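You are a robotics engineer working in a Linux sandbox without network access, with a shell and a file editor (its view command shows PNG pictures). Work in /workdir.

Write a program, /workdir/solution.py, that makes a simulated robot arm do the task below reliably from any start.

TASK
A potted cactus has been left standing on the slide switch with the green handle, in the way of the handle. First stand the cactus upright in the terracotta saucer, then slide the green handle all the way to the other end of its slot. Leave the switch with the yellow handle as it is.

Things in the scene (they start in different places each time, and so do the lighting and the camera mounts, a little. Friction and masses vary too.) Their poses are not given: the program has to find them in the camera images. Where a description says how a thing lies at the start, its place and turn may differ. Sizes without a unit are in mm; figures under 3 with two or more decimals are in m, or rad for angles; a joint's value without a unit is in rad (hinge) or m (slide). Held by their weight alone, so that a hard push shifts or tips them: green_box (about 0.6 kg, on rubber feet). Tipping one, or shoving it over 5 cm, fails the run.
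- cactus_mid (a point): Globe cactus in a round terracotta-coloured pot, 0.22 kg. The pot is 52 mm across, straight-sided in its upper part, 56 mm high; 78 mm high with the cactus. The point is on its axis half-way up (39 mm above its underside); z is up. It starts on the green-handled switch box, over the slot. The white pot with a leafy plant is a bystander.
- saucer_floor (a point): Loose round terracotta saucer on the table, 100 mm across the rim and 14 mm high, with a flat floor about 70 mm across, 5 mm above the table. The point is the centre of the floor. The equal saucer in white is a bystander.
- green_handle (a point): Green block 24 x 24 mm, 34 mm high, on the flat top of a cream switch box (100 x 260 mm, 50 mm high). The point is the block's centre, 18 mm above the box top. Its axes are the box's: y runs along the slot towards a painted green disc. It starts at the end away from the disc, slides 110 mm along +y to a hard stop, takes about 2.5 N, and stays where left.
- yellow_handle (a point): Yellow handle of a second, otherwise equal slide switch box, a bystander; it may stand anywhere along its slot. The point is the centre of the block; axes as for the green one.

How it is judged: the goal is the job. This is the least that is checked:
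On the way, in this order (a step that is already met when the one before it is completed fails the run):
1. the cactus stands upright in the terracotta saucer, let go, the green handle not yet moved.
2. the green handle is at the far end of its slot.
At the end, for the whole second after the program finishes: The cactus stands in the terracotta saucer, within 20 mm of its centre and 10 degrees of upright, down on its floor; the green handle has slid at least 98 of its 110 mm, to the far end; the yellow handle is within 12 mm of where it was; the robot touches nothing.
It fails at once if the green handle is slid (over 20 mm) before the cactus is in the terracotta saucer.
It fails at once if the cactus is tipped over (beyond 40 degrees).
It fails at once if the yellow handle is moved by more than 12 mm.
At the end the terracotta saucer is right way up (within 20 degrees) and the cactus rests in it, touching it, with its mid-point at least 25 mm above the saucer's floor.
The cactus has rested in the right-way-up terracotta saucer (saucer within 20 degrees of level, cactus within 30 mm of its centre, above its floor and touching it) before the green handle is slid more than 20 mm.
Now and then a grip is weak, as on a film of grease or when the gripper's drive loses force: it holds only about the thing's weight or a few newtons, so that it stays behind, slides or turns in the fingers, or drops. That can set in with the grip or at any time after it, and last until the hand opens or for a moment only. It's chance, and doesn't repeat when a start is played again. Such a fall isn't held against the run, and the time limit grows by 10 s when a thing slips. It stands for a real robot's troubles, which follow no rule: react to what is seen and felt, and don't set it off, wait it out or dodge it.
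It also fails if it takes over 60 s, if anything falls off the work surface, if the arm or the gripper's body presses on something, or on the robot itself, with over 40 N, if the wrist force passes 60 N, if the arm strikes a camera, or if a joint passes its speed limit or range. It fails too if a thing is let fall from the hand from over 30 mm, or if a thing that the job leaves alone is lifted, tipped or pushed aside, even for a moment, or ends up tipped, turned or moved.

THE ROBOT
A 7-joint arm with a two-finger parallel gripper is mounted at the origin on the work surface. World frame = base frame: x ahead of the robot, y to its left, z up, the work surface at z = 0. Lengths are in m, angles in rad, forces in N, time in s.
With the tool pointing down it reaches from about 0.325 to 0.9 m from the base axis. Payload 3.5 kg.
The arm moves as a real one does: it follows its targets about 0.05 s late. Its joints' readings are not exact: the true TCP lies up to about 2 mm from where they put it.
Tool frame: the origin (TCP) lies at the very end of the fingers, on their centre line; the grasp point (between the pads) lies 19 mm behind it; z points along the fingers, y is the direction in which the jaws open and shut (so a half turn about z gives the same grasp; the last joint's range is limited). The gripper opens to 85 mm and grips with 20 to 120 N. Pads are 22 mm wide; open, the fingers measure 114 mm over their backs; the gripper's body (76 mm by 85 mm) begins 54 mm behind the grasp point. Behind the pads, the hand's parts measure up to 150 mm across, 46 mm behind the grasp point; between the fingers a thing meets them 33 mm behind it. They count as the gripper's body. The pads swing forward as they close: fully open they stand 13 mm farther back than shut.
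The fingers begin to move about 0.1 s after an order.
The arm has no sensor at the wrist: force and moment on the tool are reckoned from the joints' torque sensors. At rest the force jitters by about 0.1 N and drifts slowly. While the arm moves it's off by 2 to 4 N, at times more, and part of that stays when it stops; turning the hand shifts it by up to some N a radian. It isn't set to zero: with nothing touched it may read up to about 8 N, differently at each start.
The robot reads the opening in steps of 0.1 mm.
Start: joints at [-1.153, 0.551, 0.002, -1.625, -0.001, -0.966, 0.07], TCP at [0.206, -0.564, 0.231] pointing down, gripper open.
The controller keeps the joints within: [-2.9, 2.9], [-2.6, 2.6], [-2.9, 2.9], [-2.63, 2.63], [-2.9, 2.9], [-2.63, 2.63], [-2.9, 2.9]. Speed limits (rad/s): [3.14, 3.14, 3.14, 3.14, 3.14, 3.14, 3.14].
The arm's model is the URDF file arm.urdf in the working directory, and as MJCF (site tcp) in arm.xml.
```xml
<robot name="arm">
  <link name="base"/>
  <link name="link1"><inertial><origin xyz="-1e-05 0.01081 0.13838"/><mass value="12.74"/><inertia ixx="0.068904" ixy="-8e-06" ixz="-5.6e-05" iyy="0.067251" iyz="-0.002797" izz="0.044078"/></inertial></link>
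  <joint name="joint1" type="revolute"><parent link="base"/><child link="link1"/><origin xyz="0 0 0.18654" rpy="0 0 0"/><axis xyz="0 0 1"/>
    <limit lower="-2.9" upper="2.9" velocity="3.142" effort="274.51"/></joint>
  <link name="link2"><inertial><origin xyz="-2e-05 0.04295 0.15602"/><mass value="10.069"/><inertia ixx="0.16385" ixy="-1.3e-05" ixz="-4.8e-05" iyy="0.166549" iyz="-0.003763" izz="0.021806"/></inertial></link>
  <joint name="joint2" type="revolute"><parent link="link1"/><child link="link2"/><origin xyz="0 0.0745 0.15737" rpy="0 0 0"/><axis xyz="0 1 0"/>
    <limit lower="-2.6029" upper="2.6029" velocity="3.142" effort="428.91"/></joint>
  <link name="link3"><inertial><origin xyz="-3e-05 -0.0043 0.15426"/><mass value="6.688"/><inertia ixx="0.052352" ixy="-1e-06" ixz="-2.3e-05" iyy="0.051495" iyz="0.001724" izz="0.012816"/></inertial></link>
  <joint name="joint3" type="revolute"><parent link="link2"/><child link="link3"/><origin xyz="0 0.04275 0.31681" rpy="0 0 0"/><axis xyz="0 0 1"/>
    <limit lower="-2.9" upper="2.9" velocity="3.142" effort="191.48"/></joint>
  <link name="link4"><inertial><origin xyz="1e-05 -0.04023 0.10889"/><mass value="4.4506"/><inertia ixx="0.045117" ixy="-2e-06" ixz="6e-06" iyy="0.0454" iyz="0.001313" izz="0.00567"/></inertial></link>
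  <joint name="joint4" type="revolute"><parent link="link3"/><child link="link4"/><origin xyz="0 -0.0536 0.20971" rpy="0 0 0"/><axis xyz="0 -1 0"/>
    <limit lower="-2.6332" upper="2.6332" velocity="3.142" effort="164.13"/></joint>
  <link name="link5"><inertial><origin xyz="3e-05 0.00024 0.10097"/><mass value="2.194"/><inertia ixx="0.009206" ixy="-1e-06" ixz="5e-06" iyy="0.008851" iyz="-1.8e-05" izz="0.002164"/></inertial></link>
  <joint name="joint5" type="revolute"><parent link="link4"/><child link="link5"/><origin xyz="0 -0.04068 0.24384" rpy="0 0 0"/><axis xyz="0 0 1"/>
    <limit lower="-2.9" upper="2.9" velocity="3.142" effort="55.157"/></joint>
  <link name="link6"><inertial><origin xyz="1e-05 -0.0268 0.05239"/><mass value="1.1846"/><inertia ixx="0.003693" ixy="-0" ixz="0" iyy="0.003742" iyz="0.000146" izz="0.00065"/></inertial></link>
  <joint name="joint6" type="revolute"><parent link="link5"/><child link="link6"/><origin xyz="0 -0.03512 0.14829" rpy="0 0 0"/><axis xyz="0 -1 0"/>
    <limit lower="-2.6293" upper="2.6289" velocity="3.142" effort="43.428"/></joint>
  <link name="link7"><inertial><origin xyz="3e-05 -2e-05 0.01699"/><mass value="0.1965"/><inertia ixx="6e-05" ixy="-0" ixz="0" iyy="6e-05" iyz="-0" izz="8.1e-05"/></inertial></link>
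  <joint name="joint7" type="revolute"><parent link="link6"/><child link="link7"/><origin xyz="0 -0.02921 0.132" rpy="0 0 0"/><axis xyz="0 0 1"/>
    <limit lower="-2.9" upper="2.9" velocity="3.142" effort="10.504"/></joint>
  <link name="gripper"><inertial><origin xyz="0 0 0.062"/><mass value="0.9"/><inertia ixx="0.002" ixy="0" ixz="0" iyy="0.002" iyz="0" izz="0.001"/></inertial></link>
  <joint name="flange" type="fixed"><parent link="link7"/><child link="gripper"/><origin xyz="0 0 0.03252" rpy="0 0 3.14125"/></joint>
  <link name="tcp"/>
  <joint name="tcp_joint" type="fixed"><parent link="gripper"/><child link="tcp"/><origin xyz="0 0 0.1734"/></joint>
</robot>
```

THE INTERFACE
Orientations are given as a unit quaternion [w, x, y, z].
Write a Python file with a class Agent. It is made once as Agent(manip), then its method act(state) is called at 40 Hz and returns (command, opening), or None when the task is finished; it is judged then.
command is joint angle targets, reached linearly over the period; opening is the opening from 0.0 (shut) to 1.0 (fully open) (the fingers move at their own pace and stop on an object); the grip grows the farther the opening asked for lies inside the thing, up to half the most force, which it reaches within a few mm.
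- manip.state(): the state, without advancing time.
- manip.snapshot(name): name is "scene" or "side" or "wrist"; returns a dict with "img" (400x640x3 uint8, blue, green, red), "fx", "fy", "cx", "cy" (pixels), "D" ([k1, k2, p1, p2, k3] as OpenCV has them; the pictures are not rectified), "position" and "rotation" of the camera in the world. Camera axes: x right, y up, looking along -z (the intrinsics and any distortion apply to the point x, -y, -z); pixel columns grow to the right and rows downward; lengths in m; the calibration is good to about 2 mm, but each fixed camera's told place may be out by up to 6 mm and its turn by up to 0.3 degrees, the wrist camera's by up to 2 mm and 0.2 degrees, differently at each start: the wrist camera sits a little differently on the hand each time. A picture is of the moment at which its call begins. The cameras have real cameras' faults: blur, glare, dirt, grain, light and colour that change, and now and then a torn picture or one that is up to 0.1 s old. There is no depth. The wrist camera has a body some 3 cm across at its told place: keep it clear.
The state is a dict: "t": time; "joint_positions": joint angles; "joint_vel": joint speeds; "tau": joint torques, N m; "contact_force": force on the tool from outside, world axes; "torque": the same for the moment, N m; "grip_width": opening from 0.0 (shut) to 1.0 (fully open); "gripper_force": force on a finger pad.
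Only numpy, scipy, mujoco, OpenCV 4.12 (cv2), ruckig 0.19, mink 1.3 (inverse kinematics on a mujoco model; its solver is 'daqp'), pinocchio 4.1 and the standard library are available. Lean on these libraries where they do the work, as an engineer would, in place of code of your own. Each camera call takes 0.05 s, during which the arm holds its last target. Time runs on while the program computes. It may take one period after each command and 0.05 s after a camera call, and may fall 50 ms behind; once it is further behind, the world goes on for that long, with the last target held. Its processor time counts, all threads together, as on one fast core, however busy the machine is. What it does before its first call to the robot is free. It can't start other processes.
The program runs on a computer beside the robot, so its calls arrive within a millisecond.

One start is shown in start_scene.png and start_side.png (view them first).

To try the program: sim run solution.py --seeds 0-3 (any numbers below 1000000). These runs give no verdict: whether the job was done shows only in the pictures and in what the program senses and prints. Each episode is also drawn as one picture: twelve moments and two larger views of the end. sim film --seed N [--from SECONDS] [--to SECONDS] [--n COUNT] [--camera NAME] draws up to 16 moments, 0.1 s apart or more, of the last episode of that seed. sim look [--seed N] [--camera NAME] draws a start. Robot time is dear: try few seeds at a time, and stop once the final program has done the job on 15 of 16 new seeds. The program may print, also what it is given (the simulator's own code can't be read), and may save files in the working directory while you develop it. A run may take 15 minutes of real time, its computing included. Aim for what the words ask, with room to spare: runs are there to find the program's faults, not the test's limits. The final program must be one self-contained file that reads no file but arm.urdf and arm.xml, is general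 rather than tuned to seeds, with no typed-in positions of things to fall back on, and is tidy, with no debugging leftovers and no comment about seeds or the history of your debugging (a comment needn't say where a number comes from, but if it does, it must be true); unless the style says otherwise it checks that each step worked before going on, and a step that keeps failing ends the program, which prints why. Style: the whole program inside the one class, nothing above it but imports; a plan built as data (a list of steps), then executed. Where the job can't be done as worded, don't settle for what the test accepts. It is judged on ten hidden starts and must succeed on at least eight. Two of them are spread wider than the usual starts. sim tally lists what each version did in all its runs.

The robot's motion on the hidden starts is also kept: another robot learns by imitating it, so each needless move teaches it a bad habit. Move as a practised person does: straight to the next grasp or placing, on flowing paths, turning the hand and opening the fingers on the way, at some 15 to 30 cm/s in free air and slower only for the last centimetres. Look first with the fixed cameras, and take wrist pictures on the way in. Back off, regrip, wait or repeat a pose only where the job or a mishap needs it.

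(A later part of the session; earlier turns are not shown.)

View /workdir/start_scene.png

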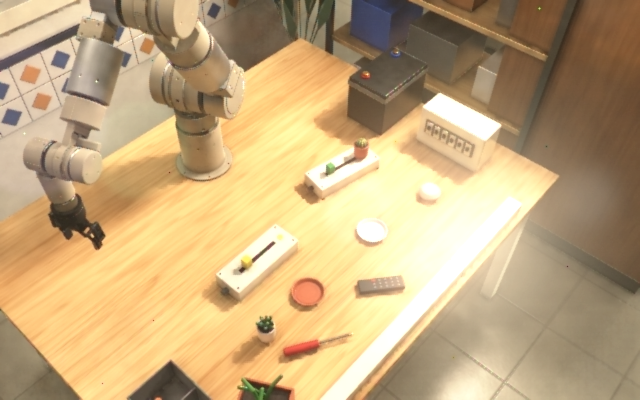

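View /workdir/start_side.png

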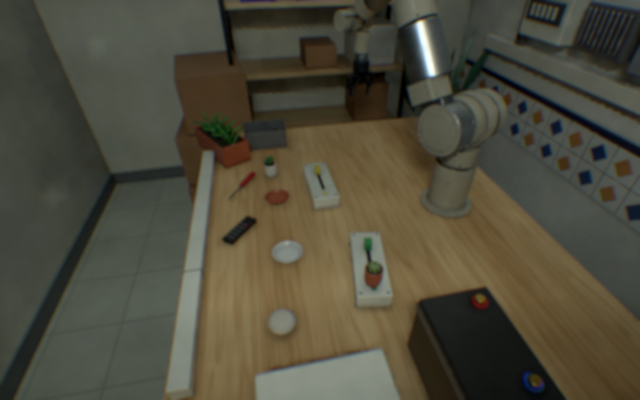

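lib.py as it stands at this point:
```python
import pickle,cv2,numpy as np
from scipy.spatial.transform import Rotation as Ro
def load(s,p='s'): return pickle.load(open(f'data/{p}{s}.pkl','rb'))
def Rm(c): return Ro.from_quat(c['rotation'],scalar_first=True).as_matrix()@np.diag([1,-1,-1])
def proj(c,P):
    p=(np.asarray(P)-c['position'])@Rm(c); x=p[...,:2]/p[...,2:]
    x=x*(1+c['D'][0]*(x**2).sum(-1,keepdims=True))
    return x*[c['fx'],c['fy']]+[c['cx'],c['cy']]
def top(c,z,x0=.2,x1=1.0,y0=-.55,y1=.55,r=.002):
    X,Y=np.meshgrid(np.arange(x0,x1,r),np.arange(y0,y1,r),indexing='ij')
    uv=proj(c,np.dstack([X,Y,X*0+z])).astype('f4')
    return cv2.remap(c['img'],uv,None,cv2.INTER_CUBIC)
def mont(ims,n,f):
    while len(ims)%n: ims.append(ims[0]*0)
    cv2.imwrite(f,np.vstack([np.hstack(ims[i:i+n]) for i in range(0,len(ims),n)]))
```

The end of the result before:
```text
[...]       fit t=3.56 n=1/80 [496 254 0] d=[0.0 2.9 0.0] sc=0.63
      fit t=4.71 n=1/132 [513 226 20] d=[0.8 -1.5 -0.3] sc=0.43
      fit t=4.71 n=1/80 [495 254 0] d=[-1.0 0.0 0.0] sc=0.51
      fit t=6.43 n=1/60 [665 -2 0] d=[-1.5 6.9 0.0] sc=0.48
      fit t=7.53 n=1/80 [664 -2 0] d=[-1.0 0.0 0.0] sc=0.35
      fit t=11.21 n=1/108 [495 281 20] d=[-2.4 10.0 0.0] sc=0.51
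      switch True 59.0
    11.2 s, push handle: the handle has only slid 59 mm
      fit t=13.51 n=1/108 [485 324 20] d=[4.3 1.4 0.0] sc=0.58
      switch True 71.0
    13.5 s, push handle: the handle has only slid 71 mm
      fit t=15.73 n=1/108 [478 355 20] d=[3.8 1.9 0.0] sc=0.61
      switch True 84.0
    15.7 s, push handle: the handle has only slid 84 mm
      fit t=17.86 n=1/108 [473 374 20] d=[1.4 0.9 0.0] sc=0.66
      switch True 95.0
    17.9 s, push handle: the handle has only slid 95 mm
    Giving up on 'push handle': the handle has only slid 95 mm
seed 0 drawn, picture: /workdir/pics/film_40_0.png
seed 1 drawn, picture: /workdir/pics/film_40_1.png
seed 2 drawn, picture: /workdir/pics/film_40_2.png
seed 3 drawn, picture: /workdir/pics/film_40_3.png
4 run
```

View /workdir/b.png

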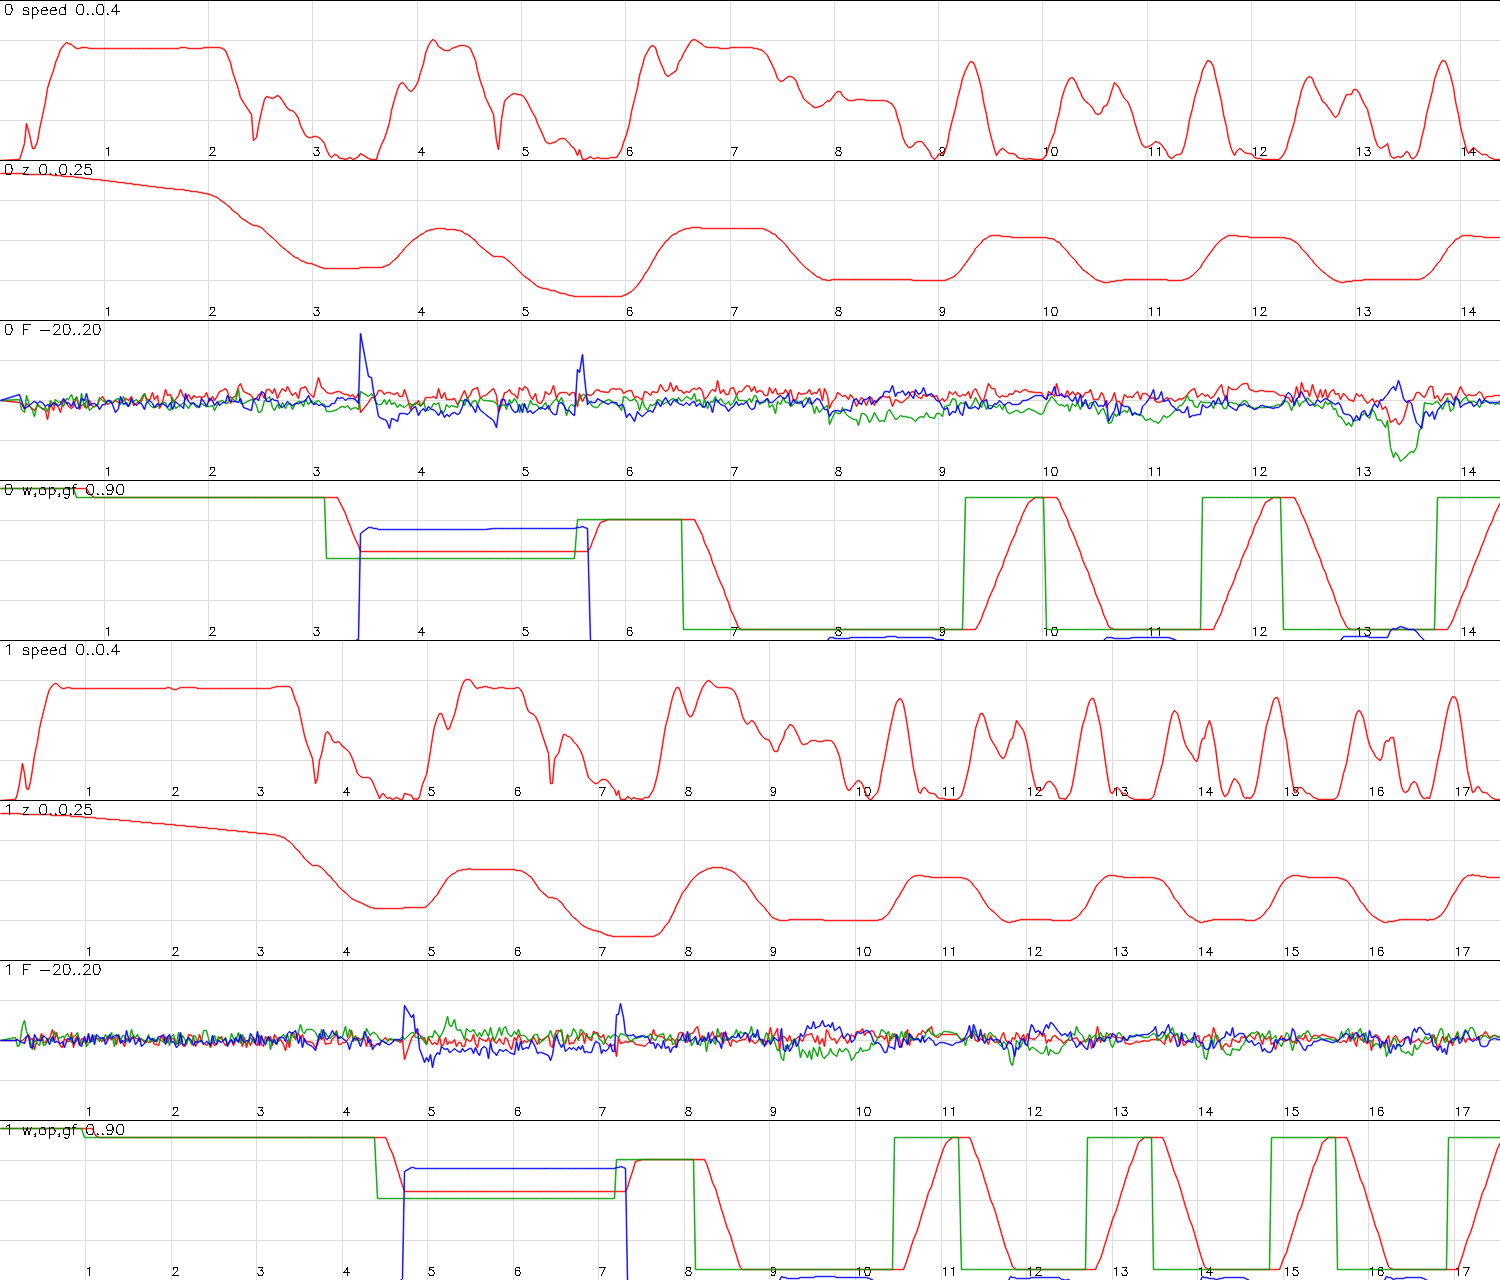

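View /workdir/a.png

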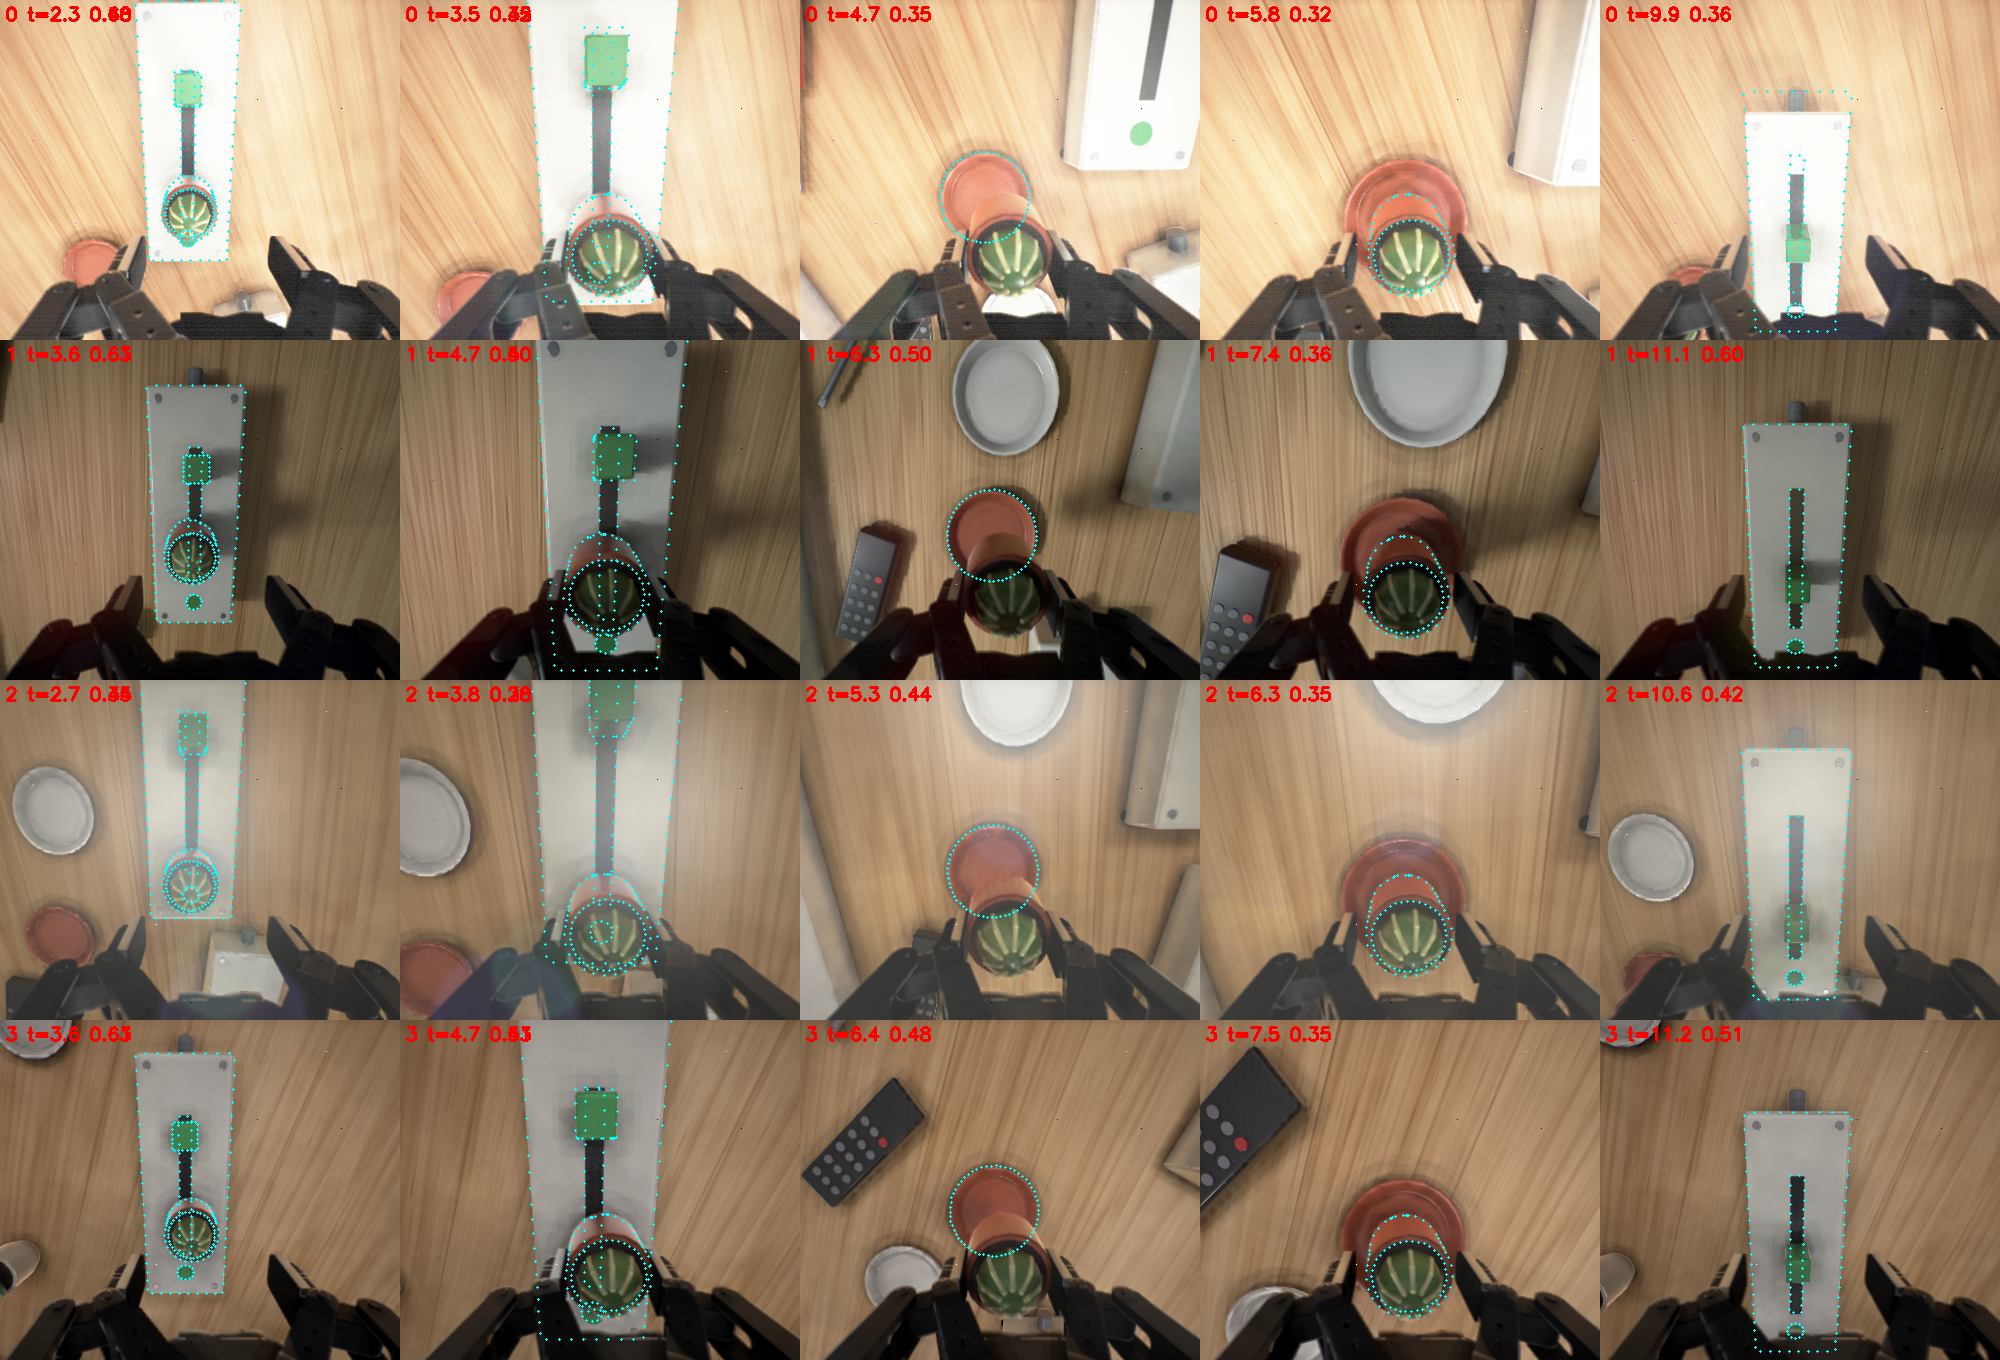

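```bash
cd /workdir; python -c "
from lib import *
np.set_printoptions(precision=1,suppress=True,linewidth=200)
L=load(1,'r')['log']
for l in L[:14]: print(round(l['t'],3),l['cmd']*1e3,l['tcp']*1e3,l['joint_positions']*1e3)
for l in L:
  if 8.95<l['t']<10.4 or 13.9<l['t']<14.7: print(round(l['t'],3),l['cmd']*1e3,l['tcp']*1e3,l['contact_force'],round(l['gripper_force'],1))
"
```

```text
0.0 [ 205.7 -560.4  229.4] [ 205.5 -560.5  229.4] [-1153.2   551.4     3.3 -1630.      0.1  -965.6    70.3]
0.183 [ 205.8 -560.2  229.3] [ 205.5 -560.6  229.4] [-1153.2   551.4     3.3 -1630.      0.   -965.5    70.3]
0.208 [ 206.  -559.7  229.3] [ 205.6 -560.9  229.1] [-1152.9   551.2     3.  -1631.3    -0.2  -962.4    70.3]
0.233 [ 206.4 -558.9  229.3] [ 205.5 -560.1  228.4] [-1151.9   550.5     2.3 -1635.     -0.2  -958.6    70.7]
0.258 [ 207.  -557.7  229.2] [ 205.3 -557.9  227.7] [-1150.4   549.5     1.8 -1639.3     0.2  -957.9    71.3]
0.283 [ 207.8 -555.9  229.1] [ 205.4 -556.3  227.3] [-1149.    548.6     1.6 -1641.9     0.3  -957.9    72.2]
0.308 [ 208.9 -553.6  229. ] [ 205.9 -555.8  227.4] [-1147.7   547.7     1.6 -1643.5     0.2  -956.5    73.6]
0.333 [ 210.2 -550.8  228.9] [ 206.5 -555.4  227.5] [-1146.3   546.5     1.3 -1645.5    -0.   -954.1    75.6]
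0.358 [ 211.8 -547.5  228.7] [ 207.  -554.5  227.6] [-1144.2   544.8     0.8 -1648.6    -0.1  -951.5    78.4]
0.383 [ 213.6 -543.7  228.5] [ 207.9 -552.8  227.7] [-1141.3   542.4     0.4 -1652.9    -0.2  -948.7    81.9]
0.408 [ 215.6 -539.4  228.3] [ 209.2 -550.3  227.7] [-1137.2   539.2     0.1 -1658.7    -0.2  -945.4    86.2]
0.433 [ 217.9 -534.6  228.1] [ 210.9 -547.1  227.6] [-1132.2   535.4    -0.  -1666.     -0.1  -941.6    91.3]
0.458 [ 220.4 -529.3  227.8] [ 212.9 -543.1  227.5] [-1126.2   530.9    -0.  -1674.7    -0.1  -937.4    97.3]
0.483 [ 223.1 -523.6  227.5] [ 215.1 -538.6  227.4] [-1119.5   525.9     0.  -1684.4    -0.   -932.7   104.1]
8.958 [579.6 119.   66. ] [581.9 115.5  77.5] [-1.7 -1.5 -1.1] 0.0
8.983 [579.5 121.1  64.2] [581.7 115.8  73.8] [ 0.7 -2.4 -0.8] 0.0
9.008 [579.3 123.7  62.9] [581.3 116.2  70.2] [ 2.7 -4.  -1.8] 0.0
9.033 [579.1 126.7  62.2] [580.7 117.   67.1] [ 0.  -2.1 -0.8] 0.0
9.058 [578.9 130.   62. ] [580.  118.4  64.5] [ 1.1 -3.7 -0.1] 0.0
9.083 [578.6 133.6  62. ] [579.3 120.7  62.6] [ 2.6 -5.9 -0.9] 0.0
9.108 [578.4 137.3  62. ] [578.4 123.8  61.4] [-2.9 -5.7 -0.8] 0.0
9.133 [578.1 141.   62. ] [577.9 127.4  61. ] [ 0.5 -7.9  2.3] 1.8
9.158 [577.9 144.8  62. ] [577.8 131.3  61.2] [ 0.3 -8.5 -3.2] 1.7
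9.183 [577.6 148.5  62. ] [577.8 135.6  61.7] [ 0.3 -4.7 -3.7] 1.3
9.208 [577.4 152.3  62. ] [578.1 140.   62.3] [-0.8 -5.3 -1.9] 0.9
9.233 [577.1 156.   62. ] [578.3 144.6  62.8] [ 0.8 -4.8 -3.5] 0.8
9.258 [576.9 159.7  62. ] [578.5 149.3  63.3] [-1.5 -3.3 -2.3] 0.8
9.283 [576.6 163.5  62. ] [578.4 153.7  63.6] [-0.4 -2.8 -0.6] 0.8
9.308 [576.4 167.2  62. ] [578.3 157.9  63.8] [-0.1 -3.8 -2.2] 0.7
9.333 [576.2 171.   62. ] [577.9 161.9  63.7] [ 0.4 -4.7 -1.6] 0.9
9.358 [575.9 174.7  62. ] [577.6 165.5  63.7] [-0.3 -7.6  0.8] 1.3
9.383 [575.7 178.4  62. ] [577.3 169.   63.7] [-0.7 -5.5  0.1] 1.4
9.408 [575.4 182.2  62. ] [577.  172.5  63.7] [ 0.5 -6.1  0.6] 1.5
9.433 [575.2 185.9  62. ] [576.7 176.   63.6] [ 0.9 -7.6  3. ] 1.5
9.458 [574.9 189.7  62. ] [576.4 179.6  63.4] [ 0.9 -6.   2.1] 1.6
9.483 [574.7 193.4  62. ] [576.1 183.4  63.2] [ 1.2 -8.2  2.1] 1.7
9.508 [574.4 197.2  62. ] [575.8 187.   63.1] [-0.2 -5.1  3.9] 1.7
9.533 [574.2 200.9  62. ] [575.4 190.7  62.9] [-1.  -6.1  2.2] 1.7
9.558 [573.9 204.6  62. ] [575.1 194.4  62.8] [ 0.7 -7.3  2.6] 1.7
9.583 [573.7 208.4  62. ] [574.8 198.   62.7] [-1.5 -5.   2.8] 1.7
9.608 [573.4 212.1  62. ] [574.5 201.7  62.6] [-0.1 -7.4  4.2] 1.8
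9.633 [573.2 215.8  62. ] [574.2 205.4  62.5] [-2.  -7.9  2.7] 1.8
9.658 [573.  219.2  62. ] [573.9 209.1  62.4] [ 2.1 -7.1  2.8] 1.8
9.683 [572.7 222.4  62. ] [573.6 212.8  62.3] [ 1.4 -6.8  3.2] 1.8
9.708 [572.6 225.1  62. ] [573.3 216.5  62.3] [ 0.  -5.3  2.4] 1.8
9.733 [572.4 227.3  62. ] [573.1 220.1  62.2] [-0.2 -6.5  3.7] 1.8
9.758 [572.3 229.2  62. ] [572.8 223.6  62.1] [-0.1 -6.9  1.6] 1.7
9.783 [572.2 230.7  62. ] [572.6 226.8  62. ] [-1.2 -7.3  1.9] 1.7
9.808 [572.1 232.   62. ] [572.4 229.5  61.9] [-0.1 -5.4  2.7] 1.6
9.833 [572.  233.3  62. ] [572.2 231.6  61.9] [ 0.6 -6.   1.5] 1.5
9.858 [571.9 234.5  62. ] [572.1 233.1  61.8] [ 0.5 -6.2 -0.3] 1.4
9.883 [571.9 235.8  62. ] [572.  234.   61.8] [-0.4 -5.3  0.2] 1.4
9.908 [571.8 237.   62. ] [571.9 234.6  61.8] [-1.3 -5.5  0.9] 1.3
9.933 [571.7 238.2  62. ] [571.9 235.3  61.8] [-0.2 -6.6  0.4] 1.4
9.958 [571.6 239.3  62. ] [571.8 236.   61.8] [ 0.9 -8.3 -1.3] 1.4
9.983 [571.6 240.3  62. ] [571.7 237.   61.8] [ 0.2 -7.3 -0.5] 1.4
10.008 [571.5 241.   62. ] [571.6 238.1  61.8] [ 1.6 -6.5  0.9] 1.4
10.033 [571.5 241.4  62. ] [571.6 239.4  61.8] [ 1.6 -6.4  1.3] 1.4
10.058 [571.5 241.6  62. ] [571.5 240.5  61.8] [ 1.8 -5.   1. ] 1.4
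10.083 [571.5 241.7  62. ] [571.4 241.5  61.8] [ 2.4 -6.1  1.3] 1.4
10.108 [571.5 241.6  62.1] [571.4 242.1  61.8] [ 0.7 -5.8  1.4] 1.3
10.133 [571.5 241.5  62.2] [571.4 242.4  61.8] [ 1.4 -5.8  1.6] 1.3
10.158 [571.5 241.2  62.6] [571.4 242.4  61.8] [ 1.5 -5.7  1.3] 0.8
10.183 [571.5 240.6  63.3] [571.3 242.4  61.8] [ 1.9 -3.9  0.3] 0.2
10.208 [571.6 239.8  64.5] [571.1 242.3  61.7] [ 1.6 -4.7 -1.1] 0.0
10.233 [571.7 238.9  66.2] [570.8 242.3  61.7] [ 0.5 -3.9 -1.7] 0.0
10.258 [571.7 237.9  68.5] [570.4 242.2  62. ] [ 0.3 -3.  -1.4] 0.0
10.283 [571.8 236.9  71.4] [570.1 241.7  62.7] [ 0.1 -2.  -1.7] 0.0
10.308 [571.8 235.9  75. ] [569.9 240.7  64.1] [ 0.7 -0.7 -2.4] 0.0
10.333 [571.9 235.1  79.1] [569.7 239.3  66.2] [-0.3 -1.2 -3.8] 0.0
10.358 [572.  234.3  83.8] [569.6 237.6  69. ] [ 1.  -1.9 -3.9] 0.0
10.383 [572.  233.6  89. ] [569.7 236.1  72.7] [-1.7 -1.1 -2. ] 0.0
13.908 [573.8 287.9  64.3] [573.3 282.3  68.6] [-0.7 -3.4 -1.2] 0.0
13.933 [573.6 290.5  63. ] [573.5 282.6  65.8] [ 0.2 -2.9 -1.4] 0.0
13.958 [573.4 293.5  62.2] [573.3 283.3  63.4] [-0.2 -2.9  1.1] 0.0
13.983 [573.2 296.8  62. ] [572.8 284.5  61.4] [ 0.5 -5.  -0.6] 0.0
14.008 [573.  300.3  62. ] [572.4 286.8  60. ] [ 0.6 -5.2 -1.2] 0.0
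14.033 [572.7 304.   62. ] [572.4 290.2  59.2] [-1.4 -4.6 -1.2] 0.0
14.058 [572.5 307.4  62. ] [572.2 294.   59.2] [-0.9 -4.6 -1.2] 1.8
14.083 [572.3 310.6  62. ] [571.6 297.8  59.5] [ 0.6 -7.6 -2.9] 1.5
14.108 [572.1 313.4  62. ] [571.7 302.2  60.2] [ 0.4 -8.1 -3.1] 1.3
14.133 [571.9 315.6  62. ] [572.3 307.   61.1] [ 0.9 -4.5 -2.8] 0.7
14.158 [571.8 317.5  62. ] [572.7 311.5  61.9] [-0.4 -2.9 -1. ] 0.7
14.183 [571.7 319.   62. ] [572.8 315.5  62.5] [ 2.7 -4.4 -2.9] 0.6
14.208 [571.6 320.3  62. ] [572.6 318.7  62.9] [ 1.2 -1.9 -2. ] 0.5
14.233 [571.5 321.6  62. ] [572.5 321.   63.1] [-0.5 -2.  -1.2] 0.5
14.258 [571.5 322.8  62. ] [572.2 322.3  63.1] [-0.7 -3.3 -1. ] 0.6
14.283 [571.4 324.1  62. ] [572.1 323.   63.1] [-2.9 -4.8 -0.5] 1.1
14.308 [571.3 325.3  62. ] [572.  323.2  63.1] [-1.5 -6.2  0. ] 1.3
14.333 [571.2 326.6  62. ] [572.  323.4  63.1] [-1.4 -7.   1.4] 1.3
14.358 [571.1 327.7  62. ] [571.9 323.9  63.1] [-2.  -6.8  0.8] 1.4
14.383 [571.1 328.6  62. ] [571.9 324.7  63. ] [-2.  -7.2  0.4] 1.4
14.408 [571.  329.3  62. ] [571.8 325.9  62.9] [-0.1 -5.3  2.5] 1.5
14.433 [571.  329.7  62. ] [571.7 327.2  62.9] [-0.4 -5.5 -0.1] 1.5
14.458 [571.  329.9  62. ] [571.6 328.5  62.8] [-0.8 -5.5  0.3] 1.4
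14.483 [571. 330.  62.] [571.6 329.4  62.7] [-1.1 -5.9  0.8] 1.4
14.508 [571.  329.9  62.1] [571.5 330.   62.6] [ 0.4 -4.9  1. ] 1.3
14.533 [571.  329.7  62.2] [571.5 330.2  62.5] [ 0.3 -4.5  1. ] 1.2
14.558 [571.  329.4  62.6] [571.5 330.2  62.4] [ 0.3 -3.3 -0. ] 0.6
14.583 [571.1 328.8  63.3] [571.4 330.2  62.3] [ 0.3 -2.3 -1.1] 0.0
14.608 [571.1 328.1  64.5] [571.4 330.1  62.2] [ 0.9 -2.1 -1.3] 0.0
14.633 [571.2 327.1  66.2] [571.3 330.1  62.3] [ 0.5 -1.3 -0.9] 0.0
14.658 [571.2 326.1  68.5] [570.8 329.9  62.5] [-0.3 -1.7 -2. ] 0.0
14.683 [571.3 325.1  71.4] [570.3 329.4  63.1] [ 0.9 -1.  -1.9] 0.0
```

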